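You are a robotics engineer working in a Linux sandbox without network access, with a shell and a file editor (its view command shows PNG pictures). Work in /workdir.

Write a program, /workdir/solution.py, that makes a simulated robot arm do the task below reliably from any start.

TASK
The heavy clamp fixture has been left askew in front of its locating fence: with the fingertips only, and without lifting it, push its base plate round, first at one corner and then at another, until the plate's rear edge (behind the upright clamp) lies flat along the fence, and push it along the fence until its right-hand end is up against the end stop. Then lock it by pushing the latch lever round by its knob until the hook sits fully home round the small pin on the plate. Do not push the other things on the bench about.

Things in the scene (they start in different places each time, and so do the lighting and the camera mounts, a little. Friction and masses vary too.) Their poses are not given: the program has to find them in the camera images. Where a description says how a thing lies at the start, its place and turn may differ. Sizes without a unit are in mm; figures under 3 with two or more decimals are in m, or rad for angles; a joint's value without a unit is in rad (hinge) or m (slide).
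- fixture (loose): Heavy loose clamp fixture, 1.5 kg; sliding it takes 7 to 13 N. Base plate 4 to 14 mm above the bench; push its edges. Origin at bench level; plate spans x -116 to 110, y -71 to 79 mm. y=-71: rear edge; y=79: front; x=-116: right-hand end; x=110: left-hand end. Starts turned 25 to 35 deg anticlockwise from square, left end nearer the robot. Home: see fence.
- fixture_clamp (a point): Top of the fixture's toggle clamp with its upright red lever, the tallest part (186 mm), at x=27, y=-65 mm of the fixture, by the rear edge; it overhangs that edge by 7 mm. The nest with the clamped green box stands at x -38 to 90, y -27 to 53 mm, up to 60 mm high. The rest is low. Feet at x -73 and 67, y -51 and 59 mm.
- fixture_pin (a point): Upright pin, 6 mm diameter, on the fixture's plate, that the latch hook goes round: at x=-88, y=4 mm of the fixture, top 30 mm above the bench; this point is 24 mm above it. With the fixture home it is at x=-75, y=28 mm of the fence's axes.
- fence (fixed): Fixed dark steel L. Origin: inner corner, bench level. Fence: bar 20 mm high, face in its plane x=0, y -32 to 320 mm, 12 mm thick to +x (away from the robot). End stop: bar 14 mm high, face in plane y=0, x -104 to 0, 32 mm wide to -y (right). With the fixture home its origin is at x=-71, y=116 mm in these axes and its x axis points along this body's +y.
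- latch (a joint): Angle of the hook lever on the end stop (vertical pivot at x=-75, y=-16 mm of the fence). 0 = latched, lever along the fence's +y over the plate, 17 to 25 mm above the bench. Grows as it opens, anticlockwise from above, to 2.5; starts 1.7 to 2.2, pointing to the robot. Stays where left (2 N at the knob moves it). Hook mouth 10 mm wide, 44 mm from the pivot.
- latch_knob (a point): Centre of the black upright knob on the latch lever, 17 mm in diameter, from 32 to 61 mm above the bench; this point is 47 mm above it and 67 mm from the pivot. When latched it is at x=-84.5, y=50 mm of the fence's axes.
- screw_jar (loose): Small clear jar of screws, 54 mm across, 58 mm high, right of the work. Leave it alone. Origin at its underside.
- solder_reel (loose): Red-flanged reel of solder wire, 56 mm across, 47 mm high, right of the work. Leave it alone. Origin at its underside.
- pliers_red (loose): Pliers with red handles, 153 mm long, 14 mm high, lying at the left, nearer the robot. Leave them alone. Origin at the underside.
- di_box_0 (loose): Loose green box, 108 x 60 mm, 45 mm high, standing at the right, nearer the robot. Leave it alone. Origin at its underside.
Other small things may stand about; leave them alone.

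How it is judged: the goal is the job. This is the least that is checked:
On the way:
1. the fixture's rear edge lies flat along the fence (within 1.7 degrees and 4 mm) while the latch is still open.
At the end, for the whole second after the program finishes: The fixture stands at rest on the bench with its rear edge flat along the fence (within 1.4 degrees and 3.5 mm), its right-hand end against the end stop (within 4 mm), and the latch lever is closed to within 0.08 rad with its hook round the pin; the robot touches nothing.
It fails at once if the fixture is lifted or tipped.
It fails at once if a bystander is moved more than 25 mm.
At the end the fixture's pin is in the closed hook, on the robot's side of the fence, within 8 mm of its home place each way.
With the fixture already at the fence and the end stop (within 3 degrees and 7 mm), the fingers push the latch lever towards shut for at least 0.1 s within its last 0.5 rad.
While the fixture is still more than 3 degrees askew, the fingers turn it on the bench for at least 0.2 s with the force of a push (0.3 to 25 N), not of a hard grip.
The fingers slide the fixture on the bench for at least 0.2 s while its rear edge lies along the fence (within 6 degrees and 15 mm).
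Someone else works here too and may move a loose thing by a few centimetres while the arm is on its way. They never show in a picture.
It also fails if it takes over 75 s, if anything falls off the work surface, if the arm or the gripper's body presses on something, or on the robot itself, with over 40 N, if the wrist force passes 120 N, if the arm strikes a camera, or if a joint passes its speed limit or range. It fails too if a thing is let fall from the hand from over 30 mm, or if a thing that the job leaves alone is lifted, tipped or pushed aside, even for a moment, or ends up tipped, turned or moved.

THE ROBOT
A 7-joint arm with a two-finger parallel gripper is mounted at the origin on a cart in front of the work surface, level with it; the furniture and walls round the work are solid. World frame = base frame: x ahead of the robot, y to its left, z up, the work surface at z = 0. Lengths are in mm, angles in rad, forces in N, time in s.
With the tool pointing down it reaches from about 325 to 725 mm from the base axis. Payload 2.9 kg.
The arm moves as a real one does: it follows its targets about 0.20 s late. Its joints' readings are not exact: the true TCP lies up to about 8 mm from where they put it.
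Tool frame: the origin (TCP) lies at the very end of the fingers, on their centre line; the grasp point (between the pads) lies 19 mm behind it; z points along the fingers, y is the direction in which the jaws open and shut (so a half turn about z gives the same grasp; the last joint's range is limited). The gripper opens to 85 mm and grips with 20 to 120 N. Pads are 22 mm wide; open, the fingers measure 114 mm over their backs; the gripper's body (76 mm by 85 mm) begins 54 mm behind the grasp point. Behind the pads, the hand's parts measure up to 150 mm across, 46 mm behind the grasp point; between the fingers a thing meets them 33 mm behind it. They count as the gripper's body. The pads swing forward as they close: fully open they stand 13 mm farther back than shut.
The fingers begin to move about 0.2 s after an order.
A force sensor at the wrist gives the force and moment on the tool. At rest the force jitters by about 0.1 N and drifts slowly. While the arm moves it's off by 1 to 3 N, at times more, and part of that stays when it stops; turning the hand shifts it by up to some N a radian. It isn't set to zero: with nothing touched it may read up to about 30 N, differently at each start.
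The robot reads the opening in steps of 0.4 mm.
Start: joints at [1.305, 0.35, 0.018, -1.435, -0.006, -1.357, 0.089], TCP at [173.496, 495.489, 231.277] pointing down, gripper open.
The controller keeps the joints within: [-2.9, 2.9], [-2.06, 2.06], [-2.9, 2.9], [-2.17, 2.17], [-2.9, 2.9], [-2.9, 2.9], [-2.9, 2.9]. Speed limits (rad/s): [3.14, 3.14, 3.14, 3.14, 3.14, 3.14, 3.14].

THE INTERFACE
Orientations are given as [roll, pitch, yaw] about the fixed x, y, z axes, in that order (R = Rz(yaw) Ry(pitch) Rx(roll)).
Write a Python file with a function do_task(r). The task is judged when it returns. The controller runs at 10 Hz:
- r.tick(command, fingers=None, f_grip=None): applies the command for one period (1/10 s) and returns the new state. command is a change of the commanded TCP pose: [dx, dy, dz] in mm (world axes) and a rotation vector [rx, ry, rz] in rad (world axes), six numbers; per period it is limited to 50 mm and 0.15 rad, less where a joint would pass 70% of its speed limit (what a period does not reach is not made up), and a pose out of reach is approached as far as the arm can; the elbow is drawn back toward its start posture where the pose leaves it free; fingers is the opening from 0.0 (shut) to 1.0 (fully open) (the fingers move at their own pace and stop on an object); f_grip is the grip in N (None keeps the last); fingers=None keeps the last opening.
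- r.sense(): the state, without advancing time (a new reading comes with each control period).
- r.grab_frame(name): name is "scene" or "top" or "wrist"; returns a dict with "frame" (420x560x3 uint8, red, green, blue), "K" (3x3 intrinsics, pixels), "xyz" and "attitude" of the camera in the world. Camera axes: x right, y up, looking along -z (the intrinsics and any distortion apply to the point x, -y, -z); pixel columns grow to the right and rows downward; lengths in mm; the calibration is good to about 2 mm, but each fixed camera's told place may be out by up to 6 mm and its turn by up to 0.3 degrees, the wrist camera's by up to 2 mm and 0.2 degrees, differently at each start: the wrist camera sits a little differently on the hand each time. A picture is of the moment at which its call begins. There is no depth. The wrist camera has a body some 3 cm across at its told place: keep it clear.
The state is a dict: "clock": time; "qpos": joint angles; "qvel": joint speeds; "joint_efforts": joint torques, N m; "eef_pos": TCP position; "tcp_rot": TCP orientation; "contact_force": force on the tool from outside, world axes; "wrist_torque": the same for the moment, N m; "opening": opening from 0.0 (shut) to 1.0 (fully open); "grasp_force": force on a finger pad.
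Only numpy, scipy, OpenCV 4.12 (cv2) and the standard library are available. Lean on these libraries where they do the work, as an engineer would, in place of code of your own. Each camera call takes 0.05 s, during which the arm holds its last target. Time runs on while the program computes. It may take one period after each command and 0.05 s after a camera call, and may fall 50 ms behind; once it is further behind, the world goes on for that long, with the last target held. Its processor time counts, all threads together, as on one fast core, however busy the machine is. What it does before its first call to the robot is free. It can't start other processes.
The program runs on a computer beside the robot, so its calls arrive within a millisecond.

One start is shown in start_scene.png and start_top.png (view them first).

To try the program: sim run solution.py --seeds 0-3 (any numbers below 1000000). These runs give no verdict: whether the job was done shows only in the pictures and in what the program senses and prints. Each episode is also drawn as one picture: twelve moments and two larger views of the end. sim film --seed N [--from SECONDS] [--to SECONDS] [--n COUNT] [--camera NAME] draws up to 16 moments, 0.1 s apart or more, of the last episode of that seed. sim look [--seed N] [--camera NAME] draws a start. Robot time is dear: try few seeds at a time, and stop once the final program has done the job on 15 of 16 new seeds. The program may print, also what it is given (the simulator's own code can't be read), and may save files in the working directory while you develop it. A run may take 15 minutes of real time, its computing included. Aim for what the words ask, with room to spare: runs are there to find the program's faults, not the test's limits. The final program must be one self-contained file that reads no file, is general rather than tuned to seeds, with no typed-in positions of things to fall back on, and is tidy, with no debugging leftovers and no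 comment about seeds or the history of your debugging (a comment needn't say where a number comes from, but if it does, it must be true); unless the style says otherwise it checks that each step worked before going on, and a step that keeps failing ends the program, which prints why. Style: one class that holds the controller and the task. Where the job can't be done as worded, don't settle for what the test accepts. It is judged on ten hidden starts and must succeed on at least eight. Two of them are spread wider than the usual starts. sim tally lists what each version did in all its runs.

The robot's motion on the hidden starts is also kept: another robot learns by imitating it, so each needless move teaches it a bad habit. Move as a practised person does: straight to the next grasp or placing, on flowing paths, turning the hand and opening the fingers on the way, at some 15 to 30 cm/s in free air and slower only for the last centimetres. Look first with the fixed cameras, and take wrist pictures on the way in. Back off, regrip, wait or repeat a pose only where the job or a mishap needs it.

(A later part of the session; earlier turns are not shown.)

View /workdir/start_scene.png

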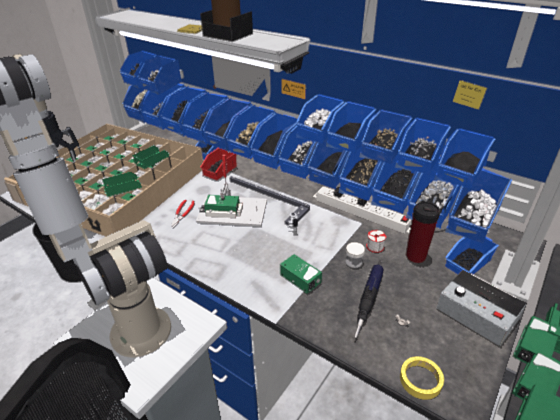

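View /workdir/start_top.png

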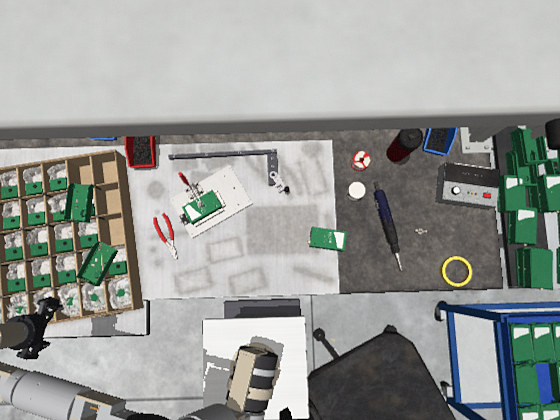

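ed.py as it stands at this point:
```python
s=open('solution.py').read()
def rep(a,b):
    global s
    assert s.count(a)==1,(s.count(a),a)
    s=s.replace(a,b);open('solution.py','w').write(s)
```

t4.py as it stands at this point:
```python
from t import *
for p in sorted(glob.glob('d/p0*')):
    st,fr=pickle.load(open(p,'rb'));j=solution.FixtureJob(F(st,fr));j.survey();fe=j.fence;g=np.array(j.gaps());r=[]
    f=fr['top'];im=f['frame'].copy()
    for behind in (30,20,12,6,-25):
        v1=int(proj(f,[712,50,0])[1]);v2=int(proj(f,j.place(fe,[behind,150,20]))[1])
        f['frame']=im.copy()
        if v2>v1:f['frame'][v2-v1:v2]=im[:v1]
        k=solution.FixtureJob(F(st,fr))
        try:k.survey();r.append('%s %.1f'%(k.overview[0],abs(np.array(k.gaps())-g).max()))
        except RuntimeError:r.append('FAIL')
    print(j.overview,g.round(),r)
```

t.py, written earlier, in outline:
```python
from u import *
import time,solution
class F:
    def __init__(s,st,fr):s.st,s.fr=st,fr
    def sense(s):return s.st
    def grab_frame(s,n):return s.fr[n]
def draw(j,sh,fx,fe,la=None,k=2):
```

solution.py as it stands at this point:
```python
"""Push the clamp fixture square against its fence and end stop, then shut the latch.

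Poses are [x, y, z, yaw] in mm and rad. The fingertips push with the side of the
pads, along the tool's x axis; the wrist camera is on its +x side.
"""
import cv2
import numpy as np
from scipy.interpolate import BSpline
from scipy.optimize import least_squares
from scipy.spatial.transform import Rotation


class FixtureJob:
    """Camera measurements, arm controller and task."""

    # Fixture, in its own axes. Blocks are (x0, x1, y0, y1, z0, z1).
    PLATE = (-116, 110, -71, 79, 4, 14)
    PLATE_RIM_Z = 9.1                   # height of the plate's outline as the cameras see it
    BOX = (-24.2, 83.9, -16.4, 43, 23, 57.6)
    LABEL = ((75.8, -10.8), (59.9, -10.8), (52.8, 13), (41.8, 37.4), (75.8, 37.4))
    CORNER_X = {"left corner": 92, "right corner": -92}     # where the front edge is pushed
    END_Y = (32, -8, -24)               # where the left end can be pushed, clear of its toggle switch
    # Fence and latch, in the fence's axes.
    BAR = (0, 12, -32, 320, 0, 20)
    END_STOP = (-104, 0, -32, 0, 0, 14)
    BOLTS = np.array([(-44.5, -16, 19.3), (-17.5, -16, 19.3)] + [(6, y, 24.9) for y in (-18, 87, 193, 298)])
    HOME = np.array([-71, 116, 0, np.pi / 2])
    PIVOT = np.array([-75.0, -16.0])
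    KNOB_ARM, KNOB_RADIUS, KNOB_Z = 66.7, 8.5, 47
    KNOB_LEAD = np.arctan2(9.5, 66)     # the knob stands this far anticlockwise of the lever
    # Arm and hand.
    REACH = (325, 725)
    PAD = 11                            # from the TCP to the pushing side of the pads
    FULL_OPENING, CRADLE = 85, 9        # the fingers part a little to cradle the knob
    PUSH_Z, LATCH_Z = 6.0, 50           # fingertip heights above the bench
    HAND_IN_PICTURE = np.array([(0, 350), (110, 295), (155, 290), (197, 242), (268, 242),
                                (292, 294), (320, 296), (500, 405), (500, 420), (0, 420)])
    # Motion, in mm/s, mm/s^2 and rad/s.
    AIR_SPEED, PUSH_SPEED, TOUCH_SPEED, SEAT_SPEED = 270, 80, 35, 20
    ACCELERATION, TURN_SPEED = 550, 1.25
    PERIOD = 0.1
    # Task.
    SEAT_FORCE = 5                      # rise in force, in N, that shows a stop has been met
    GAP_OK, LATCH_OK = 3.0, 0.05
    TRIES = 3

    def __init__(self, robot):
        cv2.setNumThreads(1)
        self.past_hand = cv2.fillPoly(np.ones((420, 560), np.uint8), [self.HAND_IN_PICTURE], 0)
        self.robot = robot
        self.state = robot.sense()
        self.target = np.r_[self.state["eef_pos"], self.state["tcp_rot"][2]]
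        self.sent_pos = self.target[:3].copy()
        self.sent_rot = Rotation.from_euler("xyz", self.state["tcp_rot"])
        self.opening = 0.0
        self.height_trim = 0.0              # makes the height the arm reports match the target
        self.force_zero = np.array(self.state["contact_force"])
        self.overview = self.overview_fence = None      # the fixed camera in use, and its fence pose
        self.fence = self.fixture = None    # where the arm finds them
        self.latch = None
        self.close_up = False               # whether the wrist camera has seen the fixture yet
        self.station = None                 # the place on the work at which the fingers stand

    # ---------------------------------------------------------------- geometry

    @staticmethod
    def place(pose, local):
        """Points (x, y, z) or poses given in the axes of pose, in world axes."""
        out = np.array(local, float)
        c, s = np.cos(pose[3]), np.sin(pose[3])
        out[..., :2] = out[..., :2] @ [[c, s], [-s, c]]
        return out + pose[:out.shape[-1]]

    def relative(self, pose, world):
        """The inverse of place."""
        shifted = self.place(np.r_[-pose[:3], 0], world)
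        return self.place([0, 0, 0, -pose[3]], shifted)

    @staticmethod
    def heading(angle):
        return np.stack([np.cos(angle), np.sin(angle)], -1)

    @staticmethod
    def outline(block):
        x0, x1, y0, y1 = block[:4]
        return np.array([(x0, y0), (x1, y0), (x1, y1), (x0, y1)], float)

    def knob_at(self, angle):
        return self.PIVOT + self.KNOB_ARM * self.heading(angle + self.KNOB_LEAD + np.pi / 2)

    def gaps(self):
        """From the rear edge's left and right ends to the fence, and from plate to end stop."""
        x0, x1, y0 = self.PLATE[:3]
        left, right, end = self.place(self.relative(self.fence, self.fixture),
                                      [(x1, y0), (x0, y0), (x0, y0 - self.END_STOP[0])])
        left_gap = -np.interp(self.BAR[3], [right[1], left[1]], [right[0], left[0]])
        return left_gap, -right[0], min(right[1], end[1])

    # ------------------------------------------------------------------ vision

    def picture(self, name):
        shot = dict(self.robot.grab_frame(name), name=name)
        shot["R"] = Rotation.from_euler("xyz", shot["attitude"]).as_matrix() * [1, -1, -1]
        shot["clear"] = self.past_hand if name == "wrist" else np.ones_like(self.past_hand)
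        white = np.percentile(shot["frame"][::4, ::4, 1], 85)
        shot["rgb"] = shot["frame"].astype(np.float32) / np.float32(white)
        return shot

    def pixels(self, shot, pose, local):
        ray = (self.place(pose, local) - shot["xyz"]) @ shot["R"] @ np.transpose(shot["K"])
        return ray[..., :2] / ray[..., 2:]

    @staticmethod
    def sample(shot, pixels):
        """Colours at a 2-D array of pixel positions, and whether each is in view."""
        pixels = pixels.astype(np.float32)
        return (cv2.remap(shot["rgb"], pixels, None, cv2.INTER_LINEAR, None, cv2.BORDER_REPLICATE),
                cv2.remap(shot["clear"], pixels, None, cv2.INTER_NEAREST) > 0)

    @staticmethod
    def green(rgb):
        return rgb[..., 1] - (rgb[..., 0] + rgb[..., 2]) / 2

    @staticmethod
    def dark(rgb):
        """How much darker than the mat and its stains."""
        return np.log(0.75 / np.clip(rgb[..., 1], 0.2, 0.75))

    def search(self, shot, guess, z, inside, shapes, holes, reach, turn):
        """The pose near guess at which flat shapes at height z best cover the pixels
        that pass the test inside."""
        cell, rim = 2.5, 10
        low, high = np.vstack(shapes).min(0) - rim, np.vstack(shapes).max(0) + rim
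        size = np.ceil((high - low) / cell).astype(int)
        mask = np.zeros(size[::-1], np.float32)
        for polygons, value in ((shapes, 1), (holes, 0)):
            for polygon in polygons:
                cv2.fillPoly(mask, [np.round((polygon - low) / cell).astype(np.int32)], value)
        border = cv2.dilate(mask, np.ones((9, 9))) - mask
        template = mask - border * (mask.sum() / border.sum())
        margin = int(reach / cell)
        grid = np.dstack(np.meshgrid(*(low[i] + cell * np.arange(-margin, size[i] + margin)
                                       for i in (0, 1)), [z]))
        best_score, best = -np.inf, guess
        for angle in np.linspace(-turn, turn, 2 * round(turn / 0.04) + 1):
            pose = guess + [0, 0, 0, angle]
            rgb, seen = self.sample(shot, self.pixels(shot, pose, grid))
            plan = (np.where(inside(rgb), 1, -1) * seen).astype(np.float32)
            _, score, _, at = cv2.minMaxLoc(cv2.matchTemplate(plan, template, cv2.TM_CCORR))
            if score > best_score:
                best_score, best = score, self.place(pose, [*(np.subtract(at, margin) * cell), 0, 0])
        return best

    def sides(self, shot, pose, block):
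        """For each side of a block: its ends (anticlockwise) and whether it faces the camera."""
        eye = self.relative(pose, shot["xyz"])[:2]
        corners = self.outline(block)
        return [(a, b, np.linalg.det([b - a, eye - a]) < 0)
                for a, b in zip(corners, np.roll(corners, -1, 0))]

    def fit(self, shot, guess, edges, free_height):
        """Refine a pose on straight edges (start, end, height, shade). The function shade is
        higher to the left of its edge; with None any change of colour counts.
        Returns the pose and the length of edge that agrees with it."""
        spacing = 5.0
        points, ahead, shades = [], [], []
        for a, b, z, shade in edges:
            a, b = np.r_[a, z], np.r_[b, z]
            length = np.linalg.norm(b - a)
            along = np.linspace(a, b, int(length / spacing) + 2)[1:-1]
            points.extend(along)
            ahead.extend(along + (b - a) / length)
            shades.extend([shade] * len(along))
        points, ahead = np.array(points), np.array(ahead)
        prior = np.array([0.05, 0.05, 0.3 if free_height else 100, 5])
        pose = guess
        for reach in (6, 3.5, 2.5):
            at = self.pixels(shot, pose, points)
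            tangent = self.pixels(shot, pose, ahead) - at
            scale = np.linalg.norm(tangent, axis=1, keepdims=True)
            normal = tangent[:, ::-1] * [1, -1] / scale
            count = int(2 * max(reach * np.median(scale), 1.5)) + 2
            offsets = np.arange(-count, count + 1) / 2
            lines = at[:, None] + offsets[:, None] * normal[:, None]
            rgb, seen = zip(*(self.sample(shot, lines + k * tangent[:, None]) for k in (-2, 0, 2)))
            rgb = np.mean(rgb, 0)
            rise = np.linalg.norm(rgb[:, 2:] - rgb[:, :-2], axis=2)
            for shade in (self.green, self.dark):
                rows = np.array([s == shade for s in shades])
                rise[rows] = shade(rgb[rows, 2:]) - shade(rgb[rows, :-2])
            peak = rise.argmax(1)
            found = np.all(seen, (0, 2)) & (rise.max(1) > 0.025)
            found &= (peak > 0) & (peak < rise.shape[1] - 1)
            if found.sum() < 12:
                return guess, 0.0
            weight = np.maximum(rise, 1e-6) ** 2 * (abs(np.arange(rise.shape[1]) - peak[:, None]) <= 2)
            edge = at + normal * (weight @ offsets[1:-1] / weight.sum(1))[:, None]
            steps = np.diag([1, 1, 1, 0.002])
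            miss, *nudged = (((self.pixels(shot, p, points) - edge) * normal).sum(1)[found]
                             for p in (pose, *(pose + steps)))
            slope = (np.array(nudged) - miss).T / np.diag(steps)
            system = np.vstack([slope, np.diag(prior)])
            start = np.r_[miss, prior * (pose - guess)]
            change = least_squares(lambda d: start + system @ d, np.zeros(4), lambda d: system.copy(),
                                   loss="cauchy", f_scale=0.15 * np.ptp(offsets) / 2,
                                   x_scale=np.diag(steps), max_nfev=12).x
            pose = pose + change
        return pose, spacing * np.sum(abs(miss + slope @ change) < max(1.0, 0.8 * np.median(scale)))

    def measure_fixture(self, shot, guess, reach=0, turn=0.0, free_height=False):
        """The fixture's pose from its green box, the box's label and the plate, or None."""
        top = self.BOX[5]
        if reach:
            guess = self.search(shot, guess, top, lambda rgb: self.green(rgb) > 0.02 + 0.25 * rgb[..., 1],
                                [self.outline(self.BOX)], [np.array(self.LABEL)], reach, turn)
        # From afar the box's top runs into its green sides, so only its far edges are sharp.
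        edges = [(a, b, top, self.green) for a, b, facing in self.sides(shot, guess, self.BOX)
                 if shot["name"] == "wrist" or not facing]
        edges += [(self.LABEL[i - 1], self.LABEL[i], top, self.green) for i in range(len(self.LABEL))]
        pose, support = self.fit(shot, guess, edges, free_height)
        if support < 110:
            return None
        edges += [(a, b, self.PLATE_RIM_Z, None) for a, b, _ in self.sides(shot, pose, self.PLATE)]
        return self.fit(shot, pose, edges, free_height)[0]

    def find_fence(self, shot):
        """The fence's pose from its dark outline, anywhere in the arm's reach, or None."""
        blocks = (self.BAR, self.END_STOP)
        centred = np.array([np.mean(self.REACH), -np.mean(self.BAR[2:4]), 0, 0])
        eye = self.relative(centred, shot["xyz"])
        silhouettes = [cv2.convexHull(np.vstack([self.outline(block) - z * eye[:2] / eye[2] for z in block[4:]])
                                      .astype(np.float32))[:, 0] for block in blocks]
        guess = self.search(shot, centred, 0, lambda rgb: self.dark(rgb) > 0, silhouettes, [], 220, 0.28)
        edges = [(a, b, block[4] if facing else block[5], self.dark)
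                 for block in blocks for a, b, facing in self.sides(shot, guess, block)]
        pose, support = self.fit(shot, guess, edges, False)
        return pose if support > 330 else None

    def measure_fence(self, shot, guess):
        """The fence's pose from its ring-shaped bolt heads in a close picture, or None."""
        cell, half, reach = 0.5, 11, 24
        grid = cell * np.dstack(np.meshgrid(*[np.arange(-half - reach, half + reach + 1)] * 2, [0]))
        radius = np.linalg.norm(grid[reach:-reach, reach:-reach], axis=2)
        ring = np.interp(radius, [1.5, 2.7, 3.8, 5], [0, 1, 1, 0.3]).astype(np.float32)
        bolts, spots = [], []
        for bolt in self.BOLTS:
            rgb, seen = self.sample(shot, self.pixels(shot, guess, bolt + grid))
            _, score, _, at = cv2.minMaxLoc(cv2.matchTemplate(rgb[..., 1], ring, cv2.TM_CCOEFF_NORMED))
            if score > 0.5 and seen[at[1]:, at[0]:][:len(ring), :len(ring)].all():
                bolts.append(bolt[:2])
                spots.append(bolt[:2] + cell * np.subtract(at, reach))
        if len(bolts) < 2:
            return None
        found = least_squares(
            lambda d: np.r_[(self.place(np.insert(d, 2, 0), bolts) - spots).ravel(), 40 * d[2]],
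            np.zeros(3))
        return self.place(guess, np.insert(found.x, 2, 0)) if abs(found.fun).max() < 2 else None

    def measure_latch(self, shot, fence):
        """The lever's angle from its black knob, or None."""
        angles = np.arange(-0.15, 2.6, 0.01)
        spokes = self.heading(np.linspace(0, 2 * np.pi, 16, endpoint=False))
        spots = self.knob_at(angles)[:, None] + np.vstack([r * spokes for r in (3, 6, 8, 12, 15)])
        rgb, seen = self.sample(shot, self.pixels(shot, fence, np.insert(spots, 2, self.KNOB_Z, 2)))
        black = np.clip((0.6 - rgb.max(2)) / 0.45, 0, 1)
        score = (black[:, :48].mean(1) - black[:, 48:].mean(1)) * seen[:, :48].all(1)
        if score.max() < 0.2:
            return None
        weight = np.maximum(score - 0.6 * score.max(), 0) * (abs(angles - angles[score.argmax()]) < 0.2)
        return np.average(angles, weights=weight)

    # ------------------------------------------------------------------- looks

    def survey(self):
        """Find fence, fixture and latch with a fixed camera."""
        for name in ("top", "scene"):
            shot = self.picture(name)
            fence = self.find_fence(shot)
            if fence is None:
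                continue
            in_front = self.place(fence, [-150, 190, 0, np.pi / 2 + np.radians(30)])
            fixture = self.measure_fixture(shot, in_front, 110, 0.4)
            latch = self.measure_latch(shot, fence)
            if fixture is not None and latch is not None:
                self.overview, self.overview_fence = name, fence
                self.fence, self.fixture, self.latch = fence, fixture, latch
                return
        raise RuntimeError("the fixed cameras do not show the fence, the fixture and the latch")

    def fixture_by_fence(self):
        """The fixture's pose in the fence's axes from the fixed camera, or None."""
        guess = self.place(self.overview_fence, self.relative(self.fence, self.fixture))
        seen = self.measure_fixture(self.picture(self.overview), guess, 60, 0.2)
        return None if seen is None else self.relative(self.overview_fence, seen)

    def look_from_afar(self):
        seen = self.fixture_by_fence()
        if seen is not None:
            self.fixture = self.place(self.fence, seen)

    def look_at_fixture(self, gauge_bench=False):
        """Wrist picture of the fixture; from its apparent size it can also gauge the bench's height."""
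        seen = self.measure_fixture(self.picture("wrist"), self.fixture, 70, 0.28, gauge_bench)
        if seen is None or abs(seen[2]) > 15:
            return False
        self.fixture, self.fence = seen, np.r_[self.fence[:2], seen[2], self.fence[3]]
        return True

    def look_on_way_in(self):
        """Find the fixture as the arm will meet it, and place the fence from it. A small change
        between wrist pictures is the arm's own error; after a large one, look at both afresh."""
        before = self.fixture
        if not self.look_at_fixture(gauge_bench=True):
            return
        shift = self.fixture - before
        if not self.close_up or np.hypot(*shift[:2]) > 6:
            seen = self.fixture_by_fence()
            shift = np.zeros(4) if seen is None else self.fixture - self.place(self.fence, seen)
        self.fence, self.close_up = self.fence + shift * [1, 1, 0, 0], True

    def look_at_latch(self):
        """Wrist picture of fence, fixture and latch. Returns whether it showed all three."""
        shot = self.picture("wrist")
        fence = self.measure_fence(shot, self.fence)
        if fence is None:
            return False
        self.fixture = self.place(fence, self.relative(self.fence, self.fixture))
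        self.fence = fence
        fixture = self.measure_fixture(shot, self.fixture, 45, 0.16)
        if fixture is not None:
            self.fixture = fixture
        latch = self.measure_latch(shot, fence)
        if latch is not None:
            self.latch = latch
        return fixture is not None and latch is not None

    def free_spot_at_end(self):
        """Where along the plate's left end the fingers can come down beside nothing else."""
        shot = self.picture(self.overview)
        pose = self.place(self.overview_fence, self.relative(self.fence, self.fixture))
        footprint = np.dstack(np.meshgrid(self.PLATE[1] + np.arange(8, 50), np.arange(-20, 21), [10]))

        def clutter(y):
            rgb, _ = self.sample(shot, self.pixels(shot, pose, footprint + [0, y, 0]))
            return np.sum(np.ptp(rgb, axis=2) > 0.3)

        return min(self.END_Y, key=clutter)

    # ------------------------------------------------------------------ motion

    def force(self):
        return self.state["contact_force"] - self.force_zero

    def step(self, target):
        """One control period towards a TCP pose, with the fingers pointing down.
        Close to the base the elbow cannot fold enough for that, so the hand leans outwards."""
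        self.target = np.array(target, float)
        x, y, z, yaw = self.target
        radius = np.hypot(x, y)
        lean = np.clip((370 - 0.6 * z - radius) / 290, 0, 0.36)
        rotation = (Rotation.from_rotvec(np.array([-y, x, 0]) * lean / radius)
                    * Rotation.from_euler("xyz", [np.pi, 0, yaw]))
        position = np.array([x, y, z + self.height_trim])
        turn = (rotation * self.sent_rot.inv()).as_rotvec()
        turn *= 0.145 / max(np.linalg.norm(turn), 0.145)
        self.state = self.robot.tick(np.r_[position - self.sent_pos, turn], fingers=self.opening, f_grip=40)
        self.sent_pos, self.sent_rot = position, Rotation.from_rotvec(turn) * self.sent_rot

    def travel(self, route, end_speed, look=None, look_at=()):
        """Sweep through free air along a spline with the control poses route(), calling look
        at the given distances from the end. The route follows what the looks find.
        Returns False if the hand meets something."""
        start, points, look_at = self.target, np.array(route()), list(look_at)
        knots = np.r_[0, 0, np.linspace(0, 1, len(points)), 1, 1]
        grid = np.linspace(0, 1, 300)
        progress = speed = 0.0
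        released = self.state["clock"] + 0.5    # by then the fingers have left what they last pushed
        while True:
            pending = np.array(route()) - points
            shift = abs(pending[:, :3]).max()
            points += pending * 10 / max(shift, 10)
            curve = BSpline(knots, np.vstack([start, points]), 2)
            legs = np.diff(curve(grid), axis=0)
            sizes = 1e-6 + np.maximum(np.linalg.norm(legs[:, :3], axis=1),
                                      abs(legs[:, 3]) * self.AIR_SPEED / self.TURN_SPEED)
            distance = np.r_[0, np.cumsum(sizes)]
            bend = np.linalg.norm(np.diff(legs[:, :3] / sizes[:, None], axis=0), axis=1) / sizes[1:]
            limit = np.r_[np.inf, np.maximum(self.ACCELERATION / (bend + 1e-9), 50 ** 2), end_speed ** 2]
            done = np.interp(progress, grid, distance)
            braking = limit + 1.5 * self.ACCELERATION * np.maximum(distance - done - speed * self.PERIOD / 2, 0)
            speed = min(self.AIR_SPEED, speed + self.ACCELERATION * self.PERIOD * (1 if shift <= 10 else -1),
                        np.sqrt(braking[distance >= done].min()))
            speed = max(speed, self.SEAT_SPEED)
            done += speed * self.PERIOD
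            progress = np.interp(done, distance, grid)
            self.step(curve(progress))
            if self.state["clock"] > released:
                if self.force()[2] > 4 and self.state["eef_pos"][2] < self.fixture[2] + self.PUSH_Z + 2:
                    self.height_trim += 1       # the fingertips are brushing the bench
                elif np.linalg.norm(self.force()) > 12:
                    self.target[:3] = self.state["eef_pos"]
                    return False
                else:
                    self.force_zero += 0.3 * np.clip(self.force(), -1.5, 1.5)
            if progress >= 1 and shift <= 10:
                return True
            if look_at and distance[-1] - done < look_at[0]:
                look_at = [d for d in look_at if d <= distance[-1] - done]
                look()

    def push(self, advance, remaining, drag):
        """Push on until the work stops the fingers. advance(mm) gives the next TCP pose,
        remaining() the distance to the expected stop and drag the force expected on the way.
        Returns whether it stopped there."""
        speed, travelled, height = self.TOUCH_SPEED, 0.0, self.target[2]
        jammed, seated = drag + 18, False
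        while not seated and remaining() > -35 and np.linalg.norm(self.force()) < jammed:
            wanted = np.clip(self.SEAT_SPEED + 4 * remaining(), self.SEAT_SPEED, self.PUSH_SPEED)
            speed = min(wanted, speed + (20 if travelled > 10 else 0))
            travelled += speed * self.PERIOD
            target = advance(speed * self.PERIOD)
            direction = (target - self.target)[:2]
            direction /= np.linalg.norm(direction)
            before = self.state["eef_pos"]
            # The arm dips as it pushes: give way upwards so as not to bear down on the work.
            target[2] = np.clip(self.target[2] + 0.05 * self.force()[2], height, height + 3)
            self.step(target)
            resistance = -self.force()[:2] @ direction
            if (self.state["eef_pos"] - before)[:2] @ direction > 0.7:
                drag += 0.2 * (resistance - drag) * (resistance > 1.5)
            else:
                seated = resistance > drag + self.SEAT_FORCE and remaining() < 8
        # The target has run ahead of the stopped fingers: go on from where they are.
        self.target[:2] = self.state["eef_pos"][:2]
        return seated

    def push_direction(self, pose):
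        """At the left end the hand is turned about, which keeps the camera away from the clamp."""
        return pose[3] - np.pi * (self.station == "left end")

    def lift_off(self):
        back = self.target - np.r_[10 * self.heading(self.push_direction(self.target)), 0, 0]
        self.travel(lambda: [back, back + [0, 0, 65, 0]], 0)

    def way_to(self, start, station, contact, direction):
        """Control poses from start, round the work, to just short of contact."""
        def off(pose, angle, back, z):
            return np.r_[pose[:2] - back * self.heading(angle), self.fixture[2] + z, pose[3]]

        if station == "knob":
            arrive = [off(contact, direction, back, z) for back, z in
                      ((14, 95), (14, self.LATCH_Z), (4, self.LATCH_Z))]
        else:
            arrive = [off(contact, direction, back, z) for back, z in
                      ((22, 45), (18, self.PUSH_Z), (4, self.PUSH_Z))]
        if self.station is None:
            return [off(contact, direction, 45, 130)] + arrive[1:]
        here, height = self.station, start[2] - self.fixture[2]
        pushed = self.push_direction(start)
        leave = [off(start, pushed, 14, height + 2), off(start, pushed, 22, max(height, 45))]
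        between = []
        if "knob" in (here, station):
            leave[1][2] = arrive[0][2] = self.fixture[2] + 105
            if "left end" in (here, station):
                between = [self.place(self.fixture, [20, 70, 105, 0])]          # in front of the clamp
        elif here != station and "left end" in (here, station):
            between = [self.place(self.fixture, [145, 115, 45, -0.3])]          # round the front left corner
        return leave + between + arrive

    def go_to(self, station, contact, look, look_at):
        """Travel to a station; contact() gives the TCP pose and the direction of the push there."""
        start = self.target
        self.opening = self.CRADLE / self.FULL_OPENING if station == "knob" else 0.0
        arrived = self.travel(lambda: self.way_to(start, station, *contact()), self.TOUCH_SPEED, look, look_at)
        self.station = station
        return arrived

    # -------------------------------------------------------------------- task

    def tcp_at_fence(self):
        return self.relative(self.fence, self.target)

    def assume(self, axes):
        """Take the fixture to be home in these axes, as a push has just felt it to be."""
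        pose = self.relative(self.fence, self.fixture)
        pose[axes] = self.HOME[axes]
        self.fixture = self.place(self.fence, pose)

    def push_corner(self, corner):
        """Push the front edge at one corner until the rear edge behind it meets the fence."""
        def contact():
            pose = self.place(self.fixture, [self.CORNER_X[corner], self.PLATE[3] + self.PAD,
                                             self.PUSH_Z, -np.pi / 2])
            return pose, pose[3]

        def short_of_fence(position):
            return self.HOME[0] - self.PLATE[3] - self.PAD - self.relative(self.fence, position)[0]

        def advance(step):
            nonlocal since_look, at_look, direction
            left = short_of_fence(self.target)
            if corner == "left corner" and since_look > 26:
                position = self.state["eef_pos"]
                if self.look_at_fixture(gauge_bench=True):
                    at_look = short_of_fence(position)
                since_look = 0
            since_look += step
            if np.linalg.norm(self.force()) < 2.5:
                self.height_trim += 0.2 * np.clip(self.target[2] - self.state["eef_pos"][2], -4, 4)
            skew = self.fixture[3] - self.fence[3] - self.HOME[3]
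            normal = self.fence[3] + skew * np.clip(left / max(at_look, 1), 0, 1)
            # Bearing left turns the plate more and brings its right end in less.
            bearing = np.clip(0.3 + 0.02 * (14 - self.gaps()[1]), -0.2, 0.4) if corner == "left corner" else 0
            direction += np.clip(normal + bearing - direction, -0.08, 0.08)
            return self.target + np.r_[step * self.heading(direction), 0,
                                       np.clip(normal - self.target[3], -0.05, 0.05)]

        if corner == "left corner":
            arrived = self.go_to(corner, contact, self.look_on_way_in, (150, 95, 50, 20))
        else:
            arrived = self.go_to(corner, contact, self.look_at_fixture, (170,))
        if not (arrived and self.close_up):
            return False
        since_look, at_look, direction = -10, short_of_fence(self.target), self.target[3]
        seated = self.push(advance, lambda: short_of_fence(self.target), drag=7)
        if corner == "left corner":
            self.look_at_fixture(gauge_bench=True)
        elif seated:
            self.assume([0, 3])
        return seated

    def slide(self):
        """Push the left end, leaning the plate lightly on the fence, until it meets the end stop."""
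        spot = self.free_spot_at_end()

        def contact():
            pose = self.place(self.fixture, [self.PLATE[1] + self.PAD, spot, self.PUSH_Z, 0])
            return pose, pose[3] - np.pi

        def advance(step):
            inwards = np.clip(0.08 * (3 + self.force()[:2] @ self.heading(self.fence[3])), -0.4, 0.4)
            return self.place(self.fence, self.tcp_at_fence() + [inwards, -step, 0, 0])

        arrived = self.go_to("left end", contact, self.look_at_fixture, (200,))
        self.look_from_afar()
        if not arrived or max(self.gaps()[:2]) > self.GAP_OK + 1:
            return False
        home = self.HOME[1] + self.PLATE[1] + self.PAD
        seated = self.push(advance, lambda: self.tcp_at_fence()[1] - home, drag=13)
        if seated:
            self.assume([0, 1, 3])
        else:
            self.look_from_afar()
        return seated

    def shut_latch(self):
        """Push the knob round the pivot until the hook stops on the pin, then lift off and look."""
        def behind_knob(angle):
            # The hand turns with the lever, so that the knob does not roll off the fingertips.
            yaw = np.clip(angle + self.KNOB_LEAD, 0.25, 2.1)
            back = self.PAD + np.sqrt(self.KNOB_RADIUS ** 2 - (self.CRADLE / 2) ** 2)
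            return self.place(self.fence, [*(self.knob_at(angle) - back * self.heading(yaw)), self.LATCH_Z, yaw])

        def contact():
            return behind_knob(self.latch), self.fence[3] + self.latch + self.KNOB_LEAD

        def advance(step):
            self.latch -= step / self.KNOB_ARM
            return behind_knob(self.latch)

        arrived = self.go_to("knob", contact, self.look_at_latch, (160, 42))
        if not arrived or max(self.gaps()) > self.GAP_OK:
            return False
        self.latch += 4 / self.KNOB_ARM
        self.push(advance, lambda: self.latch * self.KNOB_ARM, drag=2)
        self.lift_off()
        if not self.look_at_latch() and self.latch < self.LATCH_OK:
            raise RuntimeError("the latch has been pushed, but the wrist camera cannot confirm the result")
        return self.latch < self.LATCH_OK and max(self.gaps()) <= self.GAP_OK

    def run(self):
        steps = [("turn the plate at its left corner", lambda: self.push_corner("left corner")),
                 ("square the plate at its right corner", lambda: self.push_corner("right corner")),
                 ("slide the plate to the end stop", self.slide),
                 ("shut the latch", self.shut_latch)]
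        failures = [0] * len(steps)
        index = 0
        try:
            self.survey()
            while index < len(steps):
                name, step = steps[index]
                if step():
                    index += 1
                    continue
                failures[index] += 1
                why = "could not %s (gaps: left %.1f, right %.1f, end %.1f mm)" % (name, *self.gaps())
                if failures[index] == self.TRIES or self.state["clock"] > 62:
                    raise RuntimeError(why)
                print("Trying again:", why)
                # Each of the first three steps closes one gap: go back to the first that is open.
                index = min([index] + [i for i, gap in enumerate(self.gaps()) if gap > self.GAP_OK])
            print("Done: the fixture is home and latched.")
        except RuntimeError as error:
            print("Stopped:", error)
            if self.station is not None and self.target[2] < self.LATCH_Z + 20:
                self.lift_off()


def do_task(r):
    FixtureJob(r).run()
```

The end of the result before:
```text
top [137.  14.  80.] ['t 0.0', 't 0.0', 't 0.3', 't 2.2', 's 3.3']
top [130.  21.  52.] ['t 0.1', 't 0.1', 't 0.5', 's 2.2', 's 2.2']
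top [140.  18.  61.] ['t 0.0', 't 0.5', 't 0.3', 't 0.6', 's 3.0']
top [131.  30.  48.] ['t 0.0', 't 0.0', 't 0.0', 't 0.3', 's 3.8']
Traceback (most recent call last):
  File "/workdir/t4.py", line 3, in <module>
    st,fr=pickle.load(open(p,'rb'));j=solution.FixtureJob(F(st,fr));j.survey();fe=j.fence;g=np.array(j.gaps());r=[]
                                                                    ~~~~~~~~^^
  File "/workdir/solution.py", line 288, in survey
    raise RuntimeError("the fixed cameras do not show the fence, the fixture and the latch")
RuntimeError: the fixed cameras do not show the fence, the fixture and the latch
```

```bash
cd /workdir; python3 - <<'E'
from ed import rep
s=open('solution.py').read()
a=s.index("        guess = self.search(shot, centred");b=s.index("        return pose if support > 330")
rep(s[a:b],'''        fits = []
        for level in (0.72, 0.58, 0.45):    # steel and shadow part at a level that depends on the light
            guess = self.search(shot, centred, 0, lambda rgb: rgb[..., 1] < level, silhouettes, [], 220, 0.24)
            edges = [(a, b, block[4] if facing else block[5], self.dark)
                     for block in blocks for a, b, facing in self.sides(shot, guess, block)]
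            fits.append(self.fit(shot, guess, edges, False))
        pose, support = max(fits, key=lambda fit: fit[1])
''')
E
OMP_NUM_THREADS=1 python3 t4.py; cat > t5.py <<'E'
from t import *
J=solution.FixtureJob;_f=J.fit
def f(s,*a):
    o=_f(s,*a);print(o[0][[0,1]].round(),round(o[0][3],3),o[1],end=' | ');return o
J.fit=f
for p in sorted(glob.glob('d/p0*')):
    j=J(F(*pickle.load(open(p,'rb'))));j.find_fence(j.picture('top'));print()
E
python3 t5.py
```

```text
top [137.  14.  80.] ['t 0.0', 't 0.0', 't 0.3', 't 2.3', 's 3.3']
top [130.  21.  52.] ['t 0.1', 't 0.1', 't 0.5', 's 5.9', 's 5.9']
top [140.  18.  61.] ['t 0.0', 't 0.5', 't 0.3', 't 0.6', 's 10.0']
top [131.  30.  48.] ['t 0.0', 't 0.0', 't 3.6', 't 0.3', 's 3.8']
top [126.  28.  78.] ['t 0.0', 't 0.1', 's 5.6', 's 5.6', 't 25.8']
top [132.  23.  38.] ['t 0.1', 't 0.4', 't 1.2', 't 1.0', 't 21.2']
top [129.  27.  42.] ['t 0.0', 't 0.0', 't 0.6', 't 12.1', 't 15.3']
top [127.  19.  65.] ['t 0.1', 't 0.1', 't 0.2', 't 0.9', 's 6.3']
top [124.  25.  70.] ['t 0.1', 't 0.1', 't 0.1', 't 3.1', 's 1.9']
top [142.  19.  40.] ['t 0.0', 't 0.0', 't 0.7', 't 1.2', 's 6.8']
top [134.  23.  51.] ['t 0.0', 't 0.1', 't 0.3', 't 0.4', 't 95.5']
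top [132.  17.  81.] ['t 0.0', 't 0.0', 't 1.1', 't 2.1', 's 21.3']
top [128.  31.  77.] ['t 0.0', 't 0.0', 't 0.0', 't 4.2', 't 14.3']
top [142.  21.  76.] ['t 0.0', 't 0.0', 't 0.1', 't 0.7', 's 4.0']
top [131.  29.  54.] ['t 0.0', 't 0.0', 't 0.2', 't 2.3', 's 3.8']
top [126.  24.  49.] ['t 0.0', 't 0.0', 't 0.8', 't 1.1', 's 20.6']
[ 594. -160.] 0.032 825.0 | [ 594. -160.] 0.032 825.0 | [ 587. -271.] -0.011 480.0 | 
[ 609. -152.] 0.036 825.0 | [ 609. -152.] 0.036 825.0 | [ 746. -294.] 0.019 540.0 | 
[606. -39.] 0.048 925.0 | [606. -39.] 0.048 925.0 | [606. -39.] 0.048 925.0 | 
[ 669. -150.] -0.025 650.0 | [ 669. -150.] -0.025 650.0 | [ 744. -330.] 0.015 565.0 | 
[ 643. -165.] -0.043 820.0 | [ 654. -165.] -0.043 845.0 | [ 654. -165.] -0.043 845.0 | 
[ 622. -107.] -0.044 805.0 | [ 622. -107.] -0.044 805.0 | [ 742. -346.] -0.005 590.0 | 
[587. -37.] -0.034 890.0 | [587. -37.] -0.035 890.0 | [ 412. -364.] 0.049 230.0 | 
[ 638. -148.] -0.004 870.0 | [ 638. -148.] -0.004 870.0 | [ 746. -292.] 0.015 555.0 | 
[ 597. -146.] -0.033 900.0 | [ 597. -146.] -0.033 900.0 | [ 591. -273.] -0.038 615.0 | 
[630. -47.] -0.033 900.0 | [630. -47.] -0.033 900.0 | [ 609. -272.] -0.08 380.0 | 
[ 664. -161.] 0.055 875.0 | [ 664. -161.] 0.055 875.0 | [ 724. -264.] -0.002 345.0 | 
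[ 671. -110.] -0.048 905.0 | [ 671. -110.] -0.048 905.0 | [ 671. -110.] -0.048 905.0 | 
[ 649. -174.] -0.028 860.0 | [ 649. -174.] -0.028 860.0 | [ 416. -364.] 0.095 240.0 | 
[ 568. -142.] -0.023 870.0 | [ 568. -142.] -0.023 870.0 | [ 561. -274.] -0.04 580.0 | 
[654. -79.] 0.02 900.0 | [654. -79.] 0.02 905.0 | [654. -79.] 0.02 905.0 | 
[ 632. -114.] -0.04 895.0 | [ 632. -114.] -0.04 895.0 | [ 712. -282.] 0.003 490.0 |
```

```bash
cd /workdir; python3 - <<'E'
from ed import rep
rep('''            fits.append(self.fit(shot, guess, edges, False))
        pose, support = max(fits, key=lambda fit: fit[1])
        return pose if support > 330 else None
''','''            pose, _ = self.fit(shot, guess, edges, False)
            fits.append((np.mean([self.contrast(shot, pose, *edge) for edge in edges]), pose))
        contrast, pose = max(fits, key=lambda fit: fit[0])
        return pose if contrast > 0.17 else None
''')
rep('''    def measure_fixture(''','''    def contrast(self, shot, pose, a, b, z, shade):
        """The step in shade across one edge, capped so that no edge outweighs the others."""
        across = 4 * (b - a)[::-1] * [-1, 1] / np.linalg.norm(b - a)
        spots = np.linspace(a, b, 20)[4:-4] + np.array([[across], [-across]])
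        inner, outer = shade(self.sample(shot, self.pixels(shot, pose, np.insert(spots, 2, z, 2)))[0])
        return min(np.mean(inner - outer), 0.35)

    def measure_fixture(''')
E
cat > t5.py <<'E'
from t import *
J=solution.FixtureJob;_f=J.contrast;L=[]
def f(s,*a):
    o=_f(s,*a);L.append(o)
    if len(L)==8:print(a[1][:2].round(),round(float(np.mean(L)),2),end=' | ');L.clear()
    return o
J.contrast=f
for p in sorted(glob.glob('d/p0*')):
    j=J(F(*pickle.load(open(p,'rb'))));j.find_fence(j.picture('top'));print(end='  S ');j.find_fence(j.picture('scene'));print()
E
python3 t5.py;OMP_NUM_THREADS=1 python3 t4.py
```

```text
[ 594. -160.] 0.21 | [ 594. -160.] 0.21 | [ 587. -271.] 0.14 |   S [ 592. -155.] 0.16 | [ 592. -155.] 0.16 | [ 592. -155.] 0.16 | 
[ 609. -152.] 0.33 | [ 609. -152.] 0.33 | [ 746. -294.] 0.05 |   S [ 622. -147.] 0.23 | [ 611. -148.] 0.17 | [ 611. -152.] 0.19 | 
[606. -39.] 0.34 | [606. -39.] 0.34 | [606. -39.] 0.34 |   S [613. -35.] 0.18 | [606. -40.] 0.13 | [606. -40.] 0.13 | 
[ 669. -150.] 0.27 | [ 669. -150.] 0.27 | [ 744. -330.] -0.02 |   S [ 676. -146.] 0.22 | [ 676. -146.] 0.22 | [ 676. -146.] 0.22 | 
[ 643. -165.] 0.22 | [ 654. -165.] 0.28 | [ 654. -165.] 0.28 |   S [ 655. -168.] 0.2 | [ 655. -168.] 0.2 | [ 655. -168.] 0.2 | 
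[ 622. -107.] 0.25 | [ 622. -107.] 0.25 | [ 742. -346.] 0.06 |   S [ 629. -113.] 0.27 | [ 629. -113.] 0.27 | [ 628. -114.] 0.26 | 
[587. -37.] 0.3 | [587. -37.] 0.29 | [ 412. -364.] 0.05 |   S [591. -47.] 0.18 | [594. -40.] 0.26 | [580. -42.] 0.05 | 
[ 638. -148.] 0.25 | [ 638. -148.] 0.25 | [ 746. -292.] 0.05 |   S [ 645. -141.] 0.18 | [ 645. -141.] 0.18 | [ 638. -141.] 0.1 | 
[ 597. -146.] 0.32 | [ 597. -146.] 0.32 | [ 591. -273.] 0.19 |   S [ 592. -141.] 0.22 | [ 592. -142.] 0.21 | [ 575. -141.] 0.18 | 
[630. -47.] 0.31 | [630. -47.] 0.31 | [ 609. -272.] 0.05 |   S [642. -42.] 0.17 | [632. -41.] 0.11 | [634. -41.] 0.15 | 
[ 664. -161.] 0.28 | [ 664. -161.] 0.28 | [ 724. -264.] 0.06 |   S [ 675. -171.] 0.2 | [ 675. -171.] 0.21 | [ 675. -171.] 0.2 | 
[ 671. -110.] 0.34 | [ 671. -110.] 0.34 | [ 671. -110.] 0.34 |   S [ 672. -109.] 0.24 | [ 672. -109.] 0.24 | [ 661. -108.] 0.12 | 
[ 649. -174.] 0.29 | [ 649. -174.] 0.29 | [ 416. -364.] 0.03 |   S [ 650. -174.] 0.24 | [ 650. -178.] 0.26 | [ 654. -172.] 0.21 | 
[ 568. -142.] 0.32 | [ 568. -142.] 0.32 | [ 561. -274.] 0.16 |   S [ 564. -143.] 0.2 | [ 563. -148.] 0.19 | [ 548. -147.] 0.14 | 
[654. -79.] 0.33 | [654. -79.] 0.33 | [654. -79.] 0.33 |   S [657. -75.] 0.13 | [658. -75.] 0.12 | [657. -75.] 0.13 | 
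[ 632. -114.] 0.3 | [ 632. -114.] 0.3 | [ 712. -282.] 0.07 |   S [ 638. -111.] 0.13 | [ 638. -115.] 0.11 | [ 642. -108.] 0.23 | 
top [137.  14.  80.] ['t 0.0', 't 0.0', 't 0.3', 't 2.3', 'FAIL']
top [130.  21.  52.] ['t 0.1', 't 0.1', 't 0.5', 's 2.2', 's 2.2']
top [140.  18.  61.] ['t 0.0', 't 0.5', 't 0.3', 't 0.6', 's 3.0']
top [131.  30.  48.] ['t 0.0', 't 0.0', 't 3.6', 't 0.3', 's 3.8']
top [126.  28.  78.] ['t 0.0', 't 0.1', 't 14.7', 't 14.1', 's 5.6']
top [132.  23.  38.] ['t 0.1', 't 0.4', 't 1.2', 't 1.0', 's 2.5']
top [129.  27.  42.] ['t 0.0', 't 0.0', 't 0.6', 't 12.0', 's 11.7']
top [127.  19.  65.] ['t 0.1', 't 0.1', 't 0.2', 't 0.9', 's 6.3']
top [124.  25.  70.] ['t 0.1', 't 0.1', 't 0.1', 't 3.1', 's 1.9']
top [142.  19.  40.] ['t 0.0', 't 0.0', 't 0.7', 't 1.2', 's 6.8']
top [134.  23.  51.] ['t 0.0', 't 0.1', 't 0.3', 't 0.4', 's 8.2']
top [132.  17.  81.] ['t 0.0', 't 0.0', 't 1.1', 't 2.1', 's 4.0']
top [128.  31.  77.] ['t 0.0', 't 0.0', 't 0.0', 't 4.2', 's 7.0']
top [142.  21.  76.] ['t 0.0', 't 0.0', 't 0.1', 't 0.7', 's 4.0']
top [131.  29.  54.] ['t 0.0', 't 0.0', 't 0.2', 't 2.3', 'FAIL']
top [126.  24.  49.] ['t 0.0', 't 0.0', 't 0.8', 't 1.0', 's 20.6']
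```

```bash
cd /workdir; python3 - <<'E'
from ed import rep
rep("np.log(0.75 / np.clip(rgb[..., 1], 0.2, 0.75))","np.log(0.9 / np.clip(rgb[..., 1], 0.2, 0.9))")
rep("darker than the mat and its stains","darker than the mat")
rep("(0.72, 0.58, 0.45)","(0.8, 0.66, 0.52)")
E
python3 t5.py | cut -c1-75; mkdir -p L; for i in $(seq 500 559); do cp $(sim look --seed $i --camera top | grep -o '/workdir[^ ]*png' | head -1) L/$i.png; done
cat > t6.py <<'E'
from t import *
A=[pickle.load(open(p,'rb')) for p in glob.glob('d/p0*')];st,fr=A[0];f=dict(fr['top'])
for k in('xyz','attitude'):f[k]=np.mean([a[1]['top'][k] for a in A],0)
R=[];o=[]
for p in sorted(glob.glob('L/*')):
    f['frame']=cv2.resize(cv2.imread(p),(560,420))[...,::-1].copy();j=solution.FixtureJob(F(st,{'top':f,'scene':f}))
    try:j.survey()
    except RuntimeError:print(p,'FAIL');continue
    R.append(np.r_[j.relative(j.fence,j.fixture),j.gaps(),j.latch])
R=np.array(R);print(len(R));print(np.sort(R,0)[[0,1,2,-3,-2,-1]])
E
OMP_NUM_THREADS=1 python3 t6.py
```

```bash
cd /workdir; cat solution.py dbg_tail.py > dev2.py; cat >> dev2.py <<'E'
_p=Dbg.push
def pp(s,adv,rem,drag):
    s.n=getattr(s,'n',0)+1
    if s.n==2: _p(s,adv,lambda:rem() if rem()>5 else -99,drag);return True
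    if drag in(2,13) and drag not in s.__dict__.setdefault('cut',[]):
        s.cut.append(drag);_p(s,adv,lambda:rem() if rem()>(40 if drag==2 else 8) else -99,drag);return True
    return _p(s,adv,rem,drag)
Dbg.push=pp;Dbg.END_Y=(-8,-24)
E
sim run dev2.py --seeds 14 | cut -c1-190
```

```text
[ 595. -160.] 0.23 | [ 595. -160.] 0.23 | [ 595. -160.] 0.23 |   S [ 591. -
[ 608. -151.] 0.34 | [ 608. -151.] 0.34 | [ 608. -151.] 0.34 |   S [ 620. -
[605. -39.] 0.34 | [605. -39.] 0.34 | [605. -39.] 0.34 |   S [611. -36.] 0.
[ 669. -150.] 0.29 | [ 669. -150.] 0.29 | [ 669. -150.] 0.29 |   S [ 675. -
[ 643. -164.] 0.24 | [ 643. -164.] 0.24 | [ 654. -165.] 0.26 |   S [ 708. -
[ 622. -107.] 0.31 | [ 622. -107.] 0.31 | [ 742. -327.] 0.08 |   S [ 628. -
[586. -37.] 0.31 | [586. -37.] 0.31 | [586. -37.] 0.31 |   S [583. -47.] 0.
[ 637. -147.] 0.28 | [ 637. -147.] 0.28 | [ 637. -273.] 0.12 |   S [ 644. -
[ 597. -145.] 0.3 | [ 597. -145.] 0.3 | [ 597. -145.] 0.3 |   S [ 591. -142
[629. -47.] 0.34 | [629. -47.] 0.34 | [ 716. -268.] 0.15 |   S [640. -43.] 
[ 664. -161.] 0.29 | [ 664. -161.] 0.29 | [ 664. -161.] 0.29 |   S [ 674. -
[ 671. -109.] 0.33 | [ 671. -109.] 0.33 | [ 671. -109.] 0.33 |   S [ 670. -
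[ 648. -174.] 0.33 | [ 648. -174.] 0.33 | [ 647. -270.] 0.17 |   S [ 649. -
[ 567. -142.] 0.32 | [ 567. -142.] 0.32 | [ 567. -142.] 0.32 |   S [ 562. -
[653. -79.] 0.33 | [653. -79.] 0.33 | [653. -79.] 0.33 |   S [656. -74.] 0.
[ 631. -114.] 0.32 | [ 631. -114.] 0.32 | [ 631. -114.] 0.32 |   S [ 636. -
L/503.png FAIL
L/513.png FAIL
L/553.png FAIL
57
[[-145.906  148.275   -0.       2.013  120.472   11.42    30.802    1.7  ]
 [-145.063  149.756   -0.       2.021  120.504   14.578   32.816    1.71 ]
 [-144.741  150.153   -0.       2.026  121.07    14.892   35.151    1.73 ]
 [-134.761  197.642   -0.       2.161  143.969   26.614   81.185    2.18 ]
 [-134.558  198.576   -0.       2.164  144.748   26.75    81.338    2.18 ]
 [-134.005  199.164   -0.       2.165  146.364   29.158   82.635    2.181]]
```

```text
seed 14: ran (23.97 s, 0.22 s of it while the program computed)
  peaks (forces smoothed over 0.04 s; joint_speed as a share of its limit): {'wrist_N': 22.6, 'joint_speed': 0.53}
  printed:
    0.00 survey None fx [456.831 130.67   -0.      2.192] fe [605.255 -39.18   -0.      0.048] gaps [140.2  17.6  61.4] latch 1.936 F [0. 0. 0.] tipz 228.4
    5.62 push True fx [517.638 124.884  -1.718   1.581] fe [605.587 -53.701  -1.718   0.048] gaps [ 4.3 12.7 64. ] latch 1.936 F [-10.   -1.7   8.8] tipz 4.6
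    8.02 push False fx [520.467 125.015  -1.817   1.56 ] fe [605.587 -53.701  -1.817   0.048] gaps [-0.8 12.4 62.6] latch 1.936 F [-2.3  0.2  2.7] tipz 5.3
    8.02 free_spot_at_end -8 fx [525.983 125.278  -1.817   1.618] fe [605.587 -53.701  -1.817   0.048] gaps [-0.  -0.  66.6] latch 1.936 F [-2.3  0.2  2.7] tipz 5.3
    11.02 look_from_afar None fx [524.337 126.783  -1.819   1.618] fe [605.587 -53.701  -1.819   0.048] gaps [ 1.5  1.7 68.1] latch 1.936 F [0.2 0.  0.2] tipz 9.4
    12.07 push False fx [524.337 126.783  -1.819   1.618] fe [605.587 -53.701  -1.819   0.048] gaps [ 1.5  1.7 68.1] latch 1.936 F [-2.2  1.6 -2.2] tipz 5.4
    13.77 look_at_latch False fx [529.149  58.79   -1.819   1.618] fe [605.587 -53.701  -1.819   0.048] gaps [0. 0. 0.] latch 1.936 F [-1.  -0.1  0.5] tipz 106.7
    14.42 look_at_latch False fx [527.197  60.544  -1.819   1.609] fe [602.521 -52.696  -1.819   0.038] gaps [0. 0. 0.] latch 1.959 F [-0.2 -0.7  0.8] tipz 97.6
    16.37 push False fx [527.197  60.544  -1.819   1.609] fe [602.521 -52.696  -1.819   0.038] gaps [0. 0. 0.] latch 0.587 F [ 0.4 -1.3  0.3] tipz 49.1
    17.17 look_at_latch False fx [526.554  59.513  -1.819   1.609] fe [601.89  -53.719  -1.819   0.038] gaps [-0. -0.  0.] latch 0.733 F [0.1 0.  0.1] tipz 107.6
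    Trying again: could not shut the latch (gaps: left -0.0, right -0.0, end 0.0 mm)
    17.32 look_at_latch False fx [526.554  59.513  -1.819   1.609] fe [601.89  -53.719  -1.819   0.038] gaps [-0. -0.  0.] latch 0.732 F [ 0.   0.4 -0.6] tipz 112.8
    18.17 look_at_latch False fx [526.554  59.513  -1.819   1.609] fe [601.89  -53.719  -1.819   0.038] gaps [-0. -0.  0.] latch 0.736 F [ 0.   0.2 -0.3] tipz 95.7
    19.62 push False fx [526.554  59.513  -1.819   1.609] fe [601.89  -53.719  -1.819   0.038] gaps [-0. -0.  0.] latch -0.015 F [-18.4  -1.8  12.6] tipz 46.6
    20.42 look_at_latch True fx [527.143  63.091  -1.819   1.595] fe [601.721 -53.723  -1.819   0.038] gaps [-2.4  0.7  2.6] latch 0.218 F [-0.1  0.3  0.1] tipz 107.7
    Trying again: could not shut the latch (gaps: left -2.4, right 0.7, end 2.6 mm)
    20.57 look_at_latch True fx [527.383  62.746  -1.819   1.603] fe [601.721 -53.723  -1.819   0.038] gaps [-1.7 -0.5  2.8] latch 0.216 F [ 0.2  0.2 -0.5] tipz 112.8
    21.32 look_at_latch True fx [527.348  62.997  -1.82    1.604] fe [601.721 -53.723  -1.819   0.038] gaps [-1.6 -0.5  3.1] latch 0.22 F [ 0.5 -0.3  0.4] tipz 100.5
    Stopped: could not shut the latch (gaps: left -1.6, right -0.5, end 3.1 mm)
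    d/r_252728.pkl
seed 14 drawn, picture: /workdir/pics/film_36_14.png
1 run
```

```bash
cd /workdir; cat > t7.py <<'E'
from t import *
A=[pickle.load(open(p,'rb')) for p in glob.glob('d/p0*')];st,fr=A[0];f=dict(fr['top'])
for k in('xyz','attitude'):f[k]=np.mean([a[1]['top'][k] for a in A],0)
J=solution.FixtureJob;_f=J.contrast;L=[]
def g(s,*a):
    o=_f(s,*a);L.append(o)
    if len(L)==8:print(a[1].round(2),np.round(L,2),round(float(np.mean(L)),2));L.clear()
    return o
J.contrast=g;o=[]
_t=J.fit
def h(s,*a):
    o=_t(s,*a);print('  fit',*o);return o
for n in (503,513,553):
    f['frame']=cv2.resize(cv2.imread('L/%d.png'%n),(560,420))[...,::-1].copy();j=J(F(st,{'top':f}));sh=j.picture('top');fe=j.find_fence(sh);fx=la=None
    J.fit=h
    if fe is not None: fx=j.measure_fixture(sh,j.place(fe,[-150,190,0,2.09]),110,.4);la=j.measure_latch(sh,fe)
    J.fit=_t;print(n,fe,fx,la);o.append(draw(j,sh,fx,fe,la,3)[360:860,400:1000])
cv2.imwrite('a.png',np.hstack(o))
E
python3 t7.py
```

View /workdir/a.png

```text
[ 576.15 -237.76   -0.      0.02] [-0.09  0.35  0.    0.35 -0.09  0.14  0.35  0.35] 0.17
[ 576.15 -237.76   -0.      0.02] [-0.09  0.35  0.    0.35 -0.09  0.14  0.35  0.35] 0.17
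[ 574.97 -274.93   -0.      0.01] [ 0.02  0.35  0.06  0.35  0.05  0.08  0.35 -0.3 ] 0.12
503 None None None
[661.33 -61.76   0.    -0.02] [ 0.35  0.35  0.    0.35  0.28 -0.14  0.35  0.27] 0.23
[ 710.61 -286.69    0.     -0.01] [-0.    0.04  0.05  0.35  0.24  0.1   0.35  0.01] 0.14
[661.37 -61.76   0.    -0.02] [ 0.35  0.35  0.    0.35  0.28 -0.15  0.35  0.27] 0.23
  fit [533.793 122.182   0.      2.069] 295.0
  fit [533.83  122.786  -0.      2.07 ] 720.0
513 [661.333 -61.76    0.     -0.017] [533.83  122.786  -0.      2.07 ] None
[668.64 -30.9   -0.     0.04] [ 0.35  0.35  0.03  0.35  0.35 -0.17  0.35 -0.4 ] 0.15
[668.64 -30.9   -0.     0.04] [ 0.35  0.35  0.03  0.35  0.35 -0.17  0.35 -0.4 ] 0.15
[ 724.81 -251.37   -0.      0.02] [-0.48  0.35 -0.02  0.07  0.05  0.14  0.35 -0.09] 0.05
553 None None None
```

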